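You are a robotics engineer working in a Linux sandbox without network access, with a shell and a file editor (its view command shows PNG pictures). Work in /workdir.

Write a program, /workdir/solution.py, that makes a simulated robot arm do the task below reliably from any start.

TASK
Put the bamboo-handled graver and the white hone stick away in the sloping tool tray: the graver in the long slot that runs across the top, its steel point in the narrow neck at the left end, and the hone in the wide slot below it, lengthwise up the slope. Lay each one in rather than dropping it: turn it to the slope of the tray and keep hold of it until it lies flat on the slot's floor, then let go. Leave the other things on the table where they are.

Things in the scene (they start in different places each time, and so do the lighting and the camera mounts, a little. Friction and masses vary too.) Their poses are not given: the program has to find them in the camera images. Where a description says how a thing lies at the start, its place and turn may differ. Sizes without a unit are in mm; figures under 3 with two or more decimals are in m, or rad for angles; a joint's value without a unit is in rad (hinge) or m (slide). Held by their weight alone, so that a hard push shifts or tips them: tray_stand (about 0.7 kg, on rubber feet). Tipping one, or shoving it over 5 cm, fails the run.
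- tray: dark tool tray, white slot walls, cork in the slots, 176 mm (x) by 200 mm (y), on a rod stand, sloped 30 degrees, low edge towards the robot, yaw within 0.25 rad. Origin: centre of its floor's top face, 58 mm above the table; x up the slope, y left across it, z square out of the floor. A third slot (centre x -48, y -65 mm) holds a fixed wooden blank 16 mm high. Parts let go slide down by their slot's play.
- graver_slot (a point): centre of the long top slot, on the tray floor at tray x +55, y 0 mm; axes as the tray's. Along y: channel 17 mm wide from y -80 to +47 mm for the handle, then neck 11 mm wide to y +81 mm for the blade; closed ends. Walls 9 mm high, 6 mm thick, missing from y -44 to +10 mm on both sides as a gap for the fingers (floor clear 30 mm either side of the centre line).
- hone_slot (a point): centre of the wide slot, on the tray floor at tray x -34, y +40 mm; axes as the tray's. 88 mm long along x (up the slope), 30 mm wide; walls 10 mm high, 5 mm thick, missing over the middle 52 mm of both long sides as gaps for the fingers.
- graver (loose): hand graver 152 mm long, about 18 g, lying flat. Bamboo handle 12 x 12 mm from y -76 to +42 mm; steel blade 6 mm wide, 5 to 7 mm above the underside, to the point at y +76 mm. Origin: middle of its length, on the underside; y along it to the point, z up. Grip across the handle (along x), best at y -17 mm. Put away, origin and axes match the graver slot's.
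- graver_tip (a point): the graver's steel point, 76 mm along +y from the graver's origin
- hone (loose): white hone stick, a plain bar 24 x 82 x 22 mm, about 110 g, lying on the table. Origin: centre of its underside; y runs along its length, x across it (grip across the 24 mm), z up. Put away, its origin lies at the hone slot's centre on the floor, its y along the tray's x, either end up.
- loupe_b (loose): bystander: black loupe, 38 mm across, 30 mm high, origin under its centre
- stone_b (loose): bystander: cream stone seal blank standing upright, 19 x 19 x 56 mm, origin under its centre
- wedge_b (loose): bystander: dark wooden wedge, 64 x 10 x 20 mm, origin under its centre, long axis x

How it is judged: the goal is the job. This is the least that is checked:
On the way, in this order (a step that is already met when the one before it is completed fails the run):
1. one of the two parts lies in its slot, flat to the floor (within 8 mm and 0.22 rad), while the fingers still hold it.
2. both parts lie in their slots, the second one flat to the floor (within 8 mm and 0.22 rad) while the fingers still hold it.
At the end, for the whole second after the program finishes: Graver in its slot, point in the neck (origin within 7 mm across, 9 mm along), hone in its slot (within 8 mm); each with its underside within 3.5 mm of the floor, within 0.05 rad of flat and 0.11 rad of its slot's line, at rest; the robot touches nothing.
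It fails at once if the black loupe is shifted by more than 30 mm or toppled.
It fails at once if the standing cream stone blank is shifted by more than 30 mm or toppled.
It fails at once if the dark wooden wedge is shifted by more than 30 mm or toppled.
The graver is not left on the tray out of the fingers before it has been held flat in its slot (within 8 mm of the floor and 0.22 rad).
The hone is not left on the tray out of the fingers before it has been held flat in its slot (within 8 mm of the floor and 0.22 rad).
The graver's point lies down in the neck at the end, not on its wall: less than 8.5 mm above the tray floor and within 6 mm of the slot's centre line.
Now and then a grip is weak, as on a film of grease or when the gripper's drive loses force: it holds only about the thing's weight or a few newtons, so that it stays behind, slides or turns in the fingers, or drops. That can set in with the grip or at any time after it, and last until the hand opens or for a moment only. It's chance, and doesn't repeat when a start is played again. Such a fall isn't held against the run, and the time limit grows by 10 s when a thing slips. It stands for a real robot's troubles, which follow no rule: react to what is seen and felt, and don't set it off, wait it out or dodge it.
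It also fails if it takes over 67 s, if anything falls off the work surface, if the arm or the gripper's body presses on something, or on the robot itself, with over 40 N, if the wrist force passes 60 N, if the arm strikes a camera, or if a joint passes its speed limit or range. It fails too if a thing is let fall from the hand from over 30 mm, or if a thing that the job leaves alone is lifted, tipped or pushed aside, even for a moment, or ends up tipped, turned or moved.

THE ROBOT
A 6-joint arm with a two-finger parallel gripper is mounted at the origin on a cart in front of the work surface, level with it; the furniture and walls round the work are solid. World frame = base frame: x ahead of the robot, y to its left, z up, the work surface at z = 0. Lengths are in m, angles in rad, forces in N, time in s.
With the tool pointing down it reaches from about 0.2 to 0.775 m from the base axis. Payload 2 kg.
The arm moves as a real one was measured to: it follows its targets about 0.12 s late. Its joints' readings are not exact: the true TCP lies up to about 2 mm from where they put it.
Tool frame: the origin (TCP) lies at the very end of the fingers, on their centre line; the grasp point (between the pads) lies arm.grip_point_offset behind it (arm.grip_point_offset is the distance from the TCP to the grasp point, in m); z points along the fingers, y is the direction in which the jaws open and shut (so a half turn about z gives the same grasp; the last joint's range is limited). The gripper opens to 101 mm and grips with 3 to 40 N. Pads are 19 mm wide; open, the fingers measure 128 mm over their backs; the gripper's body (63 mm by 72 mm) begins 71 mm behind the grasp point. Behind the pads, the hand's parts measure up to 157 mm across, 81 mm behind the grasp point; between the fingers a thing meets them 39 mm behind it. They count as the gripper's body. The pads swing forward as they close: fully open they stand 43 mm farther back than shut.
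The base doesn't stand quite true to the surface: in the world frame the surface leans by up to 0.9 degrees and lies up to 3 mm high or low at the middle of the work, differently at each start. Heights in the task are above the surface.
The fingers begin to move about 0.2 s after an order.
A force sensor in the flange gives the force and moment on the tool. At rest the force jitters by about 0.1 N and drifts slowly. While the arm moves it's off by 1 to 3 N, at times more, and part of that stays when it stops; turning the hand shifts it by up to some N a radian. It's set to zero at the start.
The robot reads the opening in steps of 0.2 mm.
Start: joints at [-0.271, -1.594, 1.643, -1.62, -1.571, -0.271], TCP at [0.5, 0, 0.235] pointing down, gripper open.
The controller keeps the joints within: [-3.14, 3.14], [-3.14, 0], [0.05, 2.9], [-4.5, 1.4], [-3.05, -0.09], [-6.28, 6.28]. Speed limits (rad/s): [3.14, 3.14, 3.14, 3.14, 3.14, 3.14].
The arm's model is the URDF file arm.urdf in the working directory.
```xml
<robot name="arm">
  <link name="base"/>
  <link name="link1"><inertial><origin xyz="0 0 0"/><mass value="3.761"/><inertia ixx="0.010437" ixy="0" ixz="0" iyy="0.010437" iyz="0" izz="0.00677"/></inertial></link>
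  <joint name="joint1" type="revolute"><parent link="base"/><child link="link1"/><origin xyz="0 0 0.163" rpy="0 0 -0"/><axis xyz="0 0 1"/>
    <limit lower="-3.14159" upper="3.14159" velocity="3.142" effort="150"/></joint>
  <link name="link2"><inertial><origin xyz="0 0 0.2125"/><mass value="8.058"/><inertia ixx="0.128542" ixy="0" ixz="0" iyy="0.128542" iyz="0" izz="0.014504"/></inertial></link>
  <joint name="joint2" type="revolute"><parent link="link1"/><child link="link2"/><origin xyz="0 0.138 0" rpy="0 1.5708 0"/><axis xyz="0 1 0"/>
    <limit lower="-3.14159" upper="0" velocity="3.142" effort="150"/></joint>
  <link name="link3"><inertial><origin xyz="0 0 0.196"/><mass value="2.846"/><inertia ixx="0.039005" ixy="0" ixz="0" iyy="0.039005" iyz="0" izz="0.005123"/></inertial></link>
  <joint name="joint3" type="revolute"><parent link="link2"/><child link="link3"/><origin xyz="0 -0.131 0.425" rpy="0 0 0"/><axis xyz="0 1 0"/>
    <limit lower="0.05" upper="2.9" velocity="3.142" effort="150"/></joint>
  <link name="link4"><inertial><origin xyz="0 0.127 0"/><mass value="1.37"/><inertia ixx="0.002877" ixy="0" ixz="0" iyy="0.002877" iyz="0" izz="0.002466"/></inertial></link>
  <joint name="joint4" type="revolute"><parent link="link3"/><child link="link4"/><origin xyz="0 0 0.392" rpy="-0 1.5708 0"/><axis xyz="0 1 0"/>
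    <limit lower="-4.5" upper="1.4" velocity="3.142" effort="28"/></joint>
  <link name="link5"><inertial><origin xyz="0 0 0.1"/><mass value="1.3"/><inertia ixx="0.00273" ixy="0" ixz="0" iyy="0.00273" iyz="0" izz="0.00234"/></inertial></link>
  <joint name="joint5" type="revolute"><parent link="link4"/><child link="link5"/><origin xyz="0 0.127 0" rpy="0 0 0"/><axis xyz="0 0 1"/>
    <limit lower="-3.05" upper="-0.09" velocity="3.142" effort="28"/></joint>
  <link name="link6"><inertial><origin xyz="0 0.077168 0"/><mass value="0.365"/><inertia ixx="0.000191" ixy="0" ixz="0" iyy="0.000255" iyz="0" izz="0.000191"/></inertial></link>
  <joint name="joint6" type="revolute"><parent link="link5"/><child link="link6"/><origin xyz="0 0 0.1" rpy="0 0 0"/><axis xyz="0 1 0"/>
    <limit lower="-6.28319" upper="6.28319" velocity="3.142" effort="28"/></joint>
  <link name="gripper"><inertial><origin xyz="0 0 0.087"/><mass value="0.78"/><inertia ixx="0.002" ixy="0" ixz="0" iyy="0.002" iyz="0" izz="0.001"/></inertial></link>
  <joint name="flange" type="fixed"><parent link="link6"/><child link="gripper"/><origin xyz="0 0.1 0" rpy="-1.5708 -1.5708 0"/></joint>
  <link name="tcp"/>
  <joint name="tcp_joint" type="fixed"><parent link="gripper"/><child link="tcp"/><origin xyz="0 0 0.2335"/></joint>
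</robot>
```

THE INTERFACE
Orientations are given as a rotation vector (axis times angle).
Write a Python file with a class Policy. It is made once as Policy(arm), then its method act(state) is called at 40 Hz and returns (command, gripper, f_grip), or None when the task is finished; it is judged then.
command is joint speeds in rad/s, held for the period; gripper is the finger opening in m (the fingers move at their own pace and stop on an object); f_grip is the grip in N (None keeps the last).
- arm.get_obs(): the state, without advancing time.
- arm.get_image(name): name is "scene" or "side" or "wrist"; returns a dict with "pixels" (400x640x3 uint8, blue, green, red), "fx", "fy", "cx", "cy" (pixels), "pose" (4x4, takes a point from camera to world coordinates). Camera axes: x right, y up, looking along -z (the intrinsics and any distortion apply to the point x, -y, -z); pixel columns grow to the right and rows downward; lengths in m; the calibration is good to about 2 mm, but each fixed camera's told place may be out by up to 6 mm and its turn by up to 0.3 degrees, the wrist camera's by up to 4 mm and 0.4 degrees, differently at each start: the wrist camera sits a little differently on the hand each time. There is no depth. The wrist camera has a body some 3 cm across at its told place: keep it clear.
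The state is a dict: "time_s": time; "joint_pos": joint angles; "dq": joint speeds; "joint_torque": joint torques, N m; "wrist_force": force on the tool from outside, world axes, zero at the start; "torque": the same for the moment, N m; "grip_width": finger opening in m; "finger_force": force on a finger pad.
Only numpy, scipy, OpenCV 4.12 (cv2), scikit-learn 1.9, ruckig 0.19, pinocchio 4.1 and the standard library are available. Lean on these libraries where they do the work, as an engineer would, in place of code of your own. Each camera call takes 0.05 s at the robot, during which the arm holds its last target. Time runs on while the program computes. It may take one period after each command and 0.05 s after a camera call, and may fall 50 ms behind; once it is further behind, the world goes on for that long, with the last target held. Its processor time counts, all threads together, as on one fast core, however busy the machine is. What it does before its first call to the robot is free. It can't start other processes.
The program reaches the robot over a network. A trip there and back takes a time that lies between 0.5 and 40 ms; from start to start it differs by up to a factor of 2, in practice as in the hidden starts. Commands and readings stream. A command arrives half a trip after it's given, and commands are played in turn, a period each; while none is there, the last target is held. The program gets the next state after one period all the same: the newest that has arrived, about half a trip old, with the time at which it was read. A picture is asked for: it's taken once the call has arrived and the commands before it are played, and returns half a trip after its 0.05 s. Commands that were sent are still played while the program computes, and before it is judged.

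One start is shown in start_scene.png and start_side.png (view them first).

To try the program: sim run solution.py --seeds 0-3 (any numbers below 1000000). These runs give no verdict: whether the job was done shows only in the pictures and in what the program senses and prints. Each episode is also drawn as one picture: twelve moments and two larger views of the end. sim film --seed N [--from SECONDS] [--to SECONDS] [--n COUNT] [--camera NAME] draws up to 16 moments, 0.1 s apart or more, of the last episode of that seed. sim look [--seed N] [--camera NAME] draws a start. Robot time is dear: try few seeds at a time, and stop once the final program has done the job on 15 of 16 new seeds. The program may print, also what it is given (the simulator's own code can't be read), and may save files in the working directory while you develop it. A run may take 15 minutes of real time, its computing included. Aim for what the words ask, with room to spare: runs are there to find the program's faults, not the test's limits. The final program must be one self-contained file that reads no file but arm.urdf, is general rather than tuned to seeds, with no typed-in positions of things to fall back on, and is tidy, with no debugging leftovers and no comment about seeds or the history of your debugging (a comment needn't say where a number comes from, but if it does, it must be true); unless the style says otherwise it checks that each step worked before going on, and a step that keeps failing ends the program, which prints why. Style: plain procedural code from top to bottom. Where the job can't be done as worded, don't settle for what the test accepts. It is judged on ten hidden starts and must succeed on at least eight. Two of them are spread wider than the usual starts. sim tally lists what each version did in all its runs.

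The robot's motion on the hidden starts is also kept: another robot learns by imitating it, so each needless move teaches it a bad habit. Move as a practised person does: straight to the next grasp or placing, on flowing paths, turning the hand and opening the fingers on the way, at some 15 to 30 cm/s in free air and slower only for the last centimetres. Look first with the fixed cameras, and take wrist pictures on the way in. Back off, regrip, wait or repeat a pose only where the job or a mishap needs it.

View /workdir/start_scene.png

View /workdir/start_side.png

```bash
cd /workdir; ls -la; sim --help; sim run --help; sim look --help; sim film --help; nproc; cat arm.urdf | head -5; python -V
```

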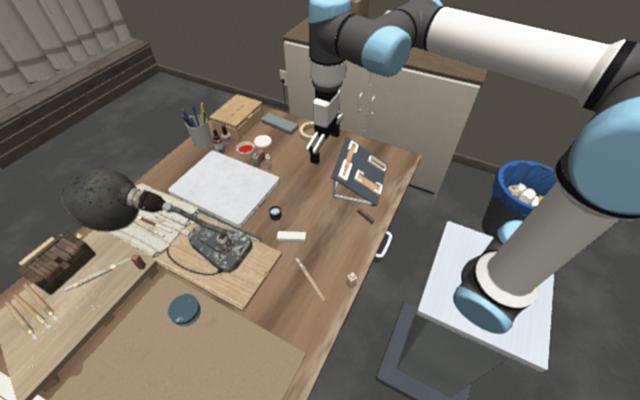

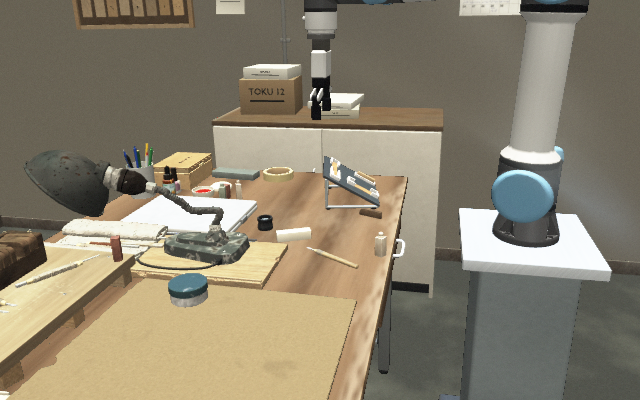

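```text
total 756
drwxr-xr-x  3 agent agent   4096 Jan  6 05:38 .
drwxr-xr-x 23 root  root    4096 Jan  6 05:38 ..
-rw-r--r--  1 agent agent   2854 Jan  1  1970 arm.urdf
drwxr-xr-x  2 agent agent   4096 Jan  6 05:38 pics
-rw-r--r--  1 agent agent 368595 Jan  1  1970 start_scene.png
-rw-r--r--  1 agent agent 385295 Jan  1  1970 start_side.png
usage: sim [-h] {run,look,film,tally} ...

positional arguments:
  {run,look,film,tally}

options:
  -h, --help            show this help message and exit
usage: sim run [-h] [--seeds SEEDS] [--film] program

positional arguments:
  program

options:
  -h, --help     show this help message and exit
  --seeds SEEDS
  --film
usage: sim look [-h] [--seed SEED] [--camera CAMERA]

options:
  -h, --help       show this help message and exit
  --seed SEED
  --camera CAMERA
usage: sim film [-h] [--seed SEED] [--from START] [--to STOP] [--n N]
                [--camera CAMERA]

options:
  -h, --help       show this help message and exit
  --seed SEED
  --from START
  --to STOP
  --n N
  --camera CAMERA
4
<robot name="arm">
  <link name="base"/>
  <link name="link1"><inertial><origin xyz="0 0 0"/><mass value="3.761"/><inertia ixx="0.010437" ixy="0" ixz="0" iyy="0.010437" iyz="0" izz="0.00677"/></inertial></link>
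  <joint name="joint1" type="revolute"><parent link="base"/><child link="link1"/><origin xyz="0 0 0.163" rpy="0 0 -0"/><axis xyz="0 0 1"/>
    <limit lower="-3.14159" upper="3.14159" velocity="3.142" effort="150"/></joint>
Python 3.13.15
```

```bash
cd /workdir; for s in 0 1 2 3 4 5; do for c in scene side wrist; do sim look --seed $s --camera $c; done; done; ls -la pics; sim tally
```

```text
picture: /workdir/pics/look_1.png
picture: /workdir/pics/look_2.png
picture: /workdir/pics/look_3.png
picture: /workdir/pics/look_4.png
picture: /workdir/pics/look_5.png
picture: /workdir/pics/look_6.png
picture: /workdir/pics/look_7.png
picture: /workdir/pics/look_8.png
picture: /workdir/pics/look_9.png
picture: /workdir/pics/look_10.png
picture: /workdir/pics/look_11.png
picture: /workdir/pics/look_12.png
picture: /workdir/pics/look_13.png
picture: /workdir/pics/look_14.png
picture: /workdir/pics/look_15.png
picture: /workdir/pics/look_16.png
picture: /workdir/pics/look_17.png
picture: /workdir/pics/look_18.png
total 6180
drwxr-xr-x 2 agent agent   4096 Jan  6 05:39 .
drwxr-xr-x 3 agent agent   4096 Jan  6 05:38 ..
-rw-r--r-- 1 agent agent 351534 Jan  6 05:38 look_1.png
-rw-r--r-- 1 agent agent 363610 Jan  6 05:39 look_10.png
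-rw-r--r-- 1 agent agent 387496 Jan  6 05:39 look_11.png
-rw-r--r-- 1 agent agent 298497 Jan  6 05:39 look_12.png
-rw-r--r-- 1 agent agent 362867 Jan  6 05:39 look_13.png
-rw-r--r-- 1 agent agent 384660 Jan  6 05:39 look_14.png
-rw-r--r-- 1 agent agent 297942 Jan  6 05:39 look_15.png
-rw-r--r-- 1 agent agent 367912 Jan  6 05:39 look_16.png
-rw-r--r-- 1 agent agent 385443 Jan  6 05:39 look_17.png
-rw-r--r-- 1 agent agent 304975 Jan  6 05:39 look_18.png
-rw-r--r-- 1 agent agent 383137 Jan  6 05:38 look_2.png
-rw-r--r-- 1 agent agent 302386 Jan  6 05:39 look_3.png
-rw-r--r-- 1 agent agent 362831 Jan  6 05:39 look_4.png
-rw-r--r-- 1 agent agent 381759 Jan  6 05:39 look_5.png
-rw-r--r-- 1 agent agent 293422 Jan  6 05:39 look_6.png
-rw-r--r-- 1 agent agent 367760 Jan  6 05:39 look_7.png
-rw-r--r-- 1 agent agent 385936 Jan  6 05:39 look_8.png
-rw-r--r-- 1 agent agent 309228 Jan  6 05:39 look_9.png
no runs yet
```

```bash
cd /workdir; mkdir -p dev; python -c "
import cv2,numpy as np
for k in range(2):
  rows=[np.hstack([cv2.imread(f'pics/look_{3*s+c+1}.png') for c in range(3)]) for s in range(3*k,3*k+3)]
  cv2.imwrite(f'dev/m{k}.png',np.vstack(rows))
"
```

View /workdir/dev/m0.png

View /workdir/dev/m1.png

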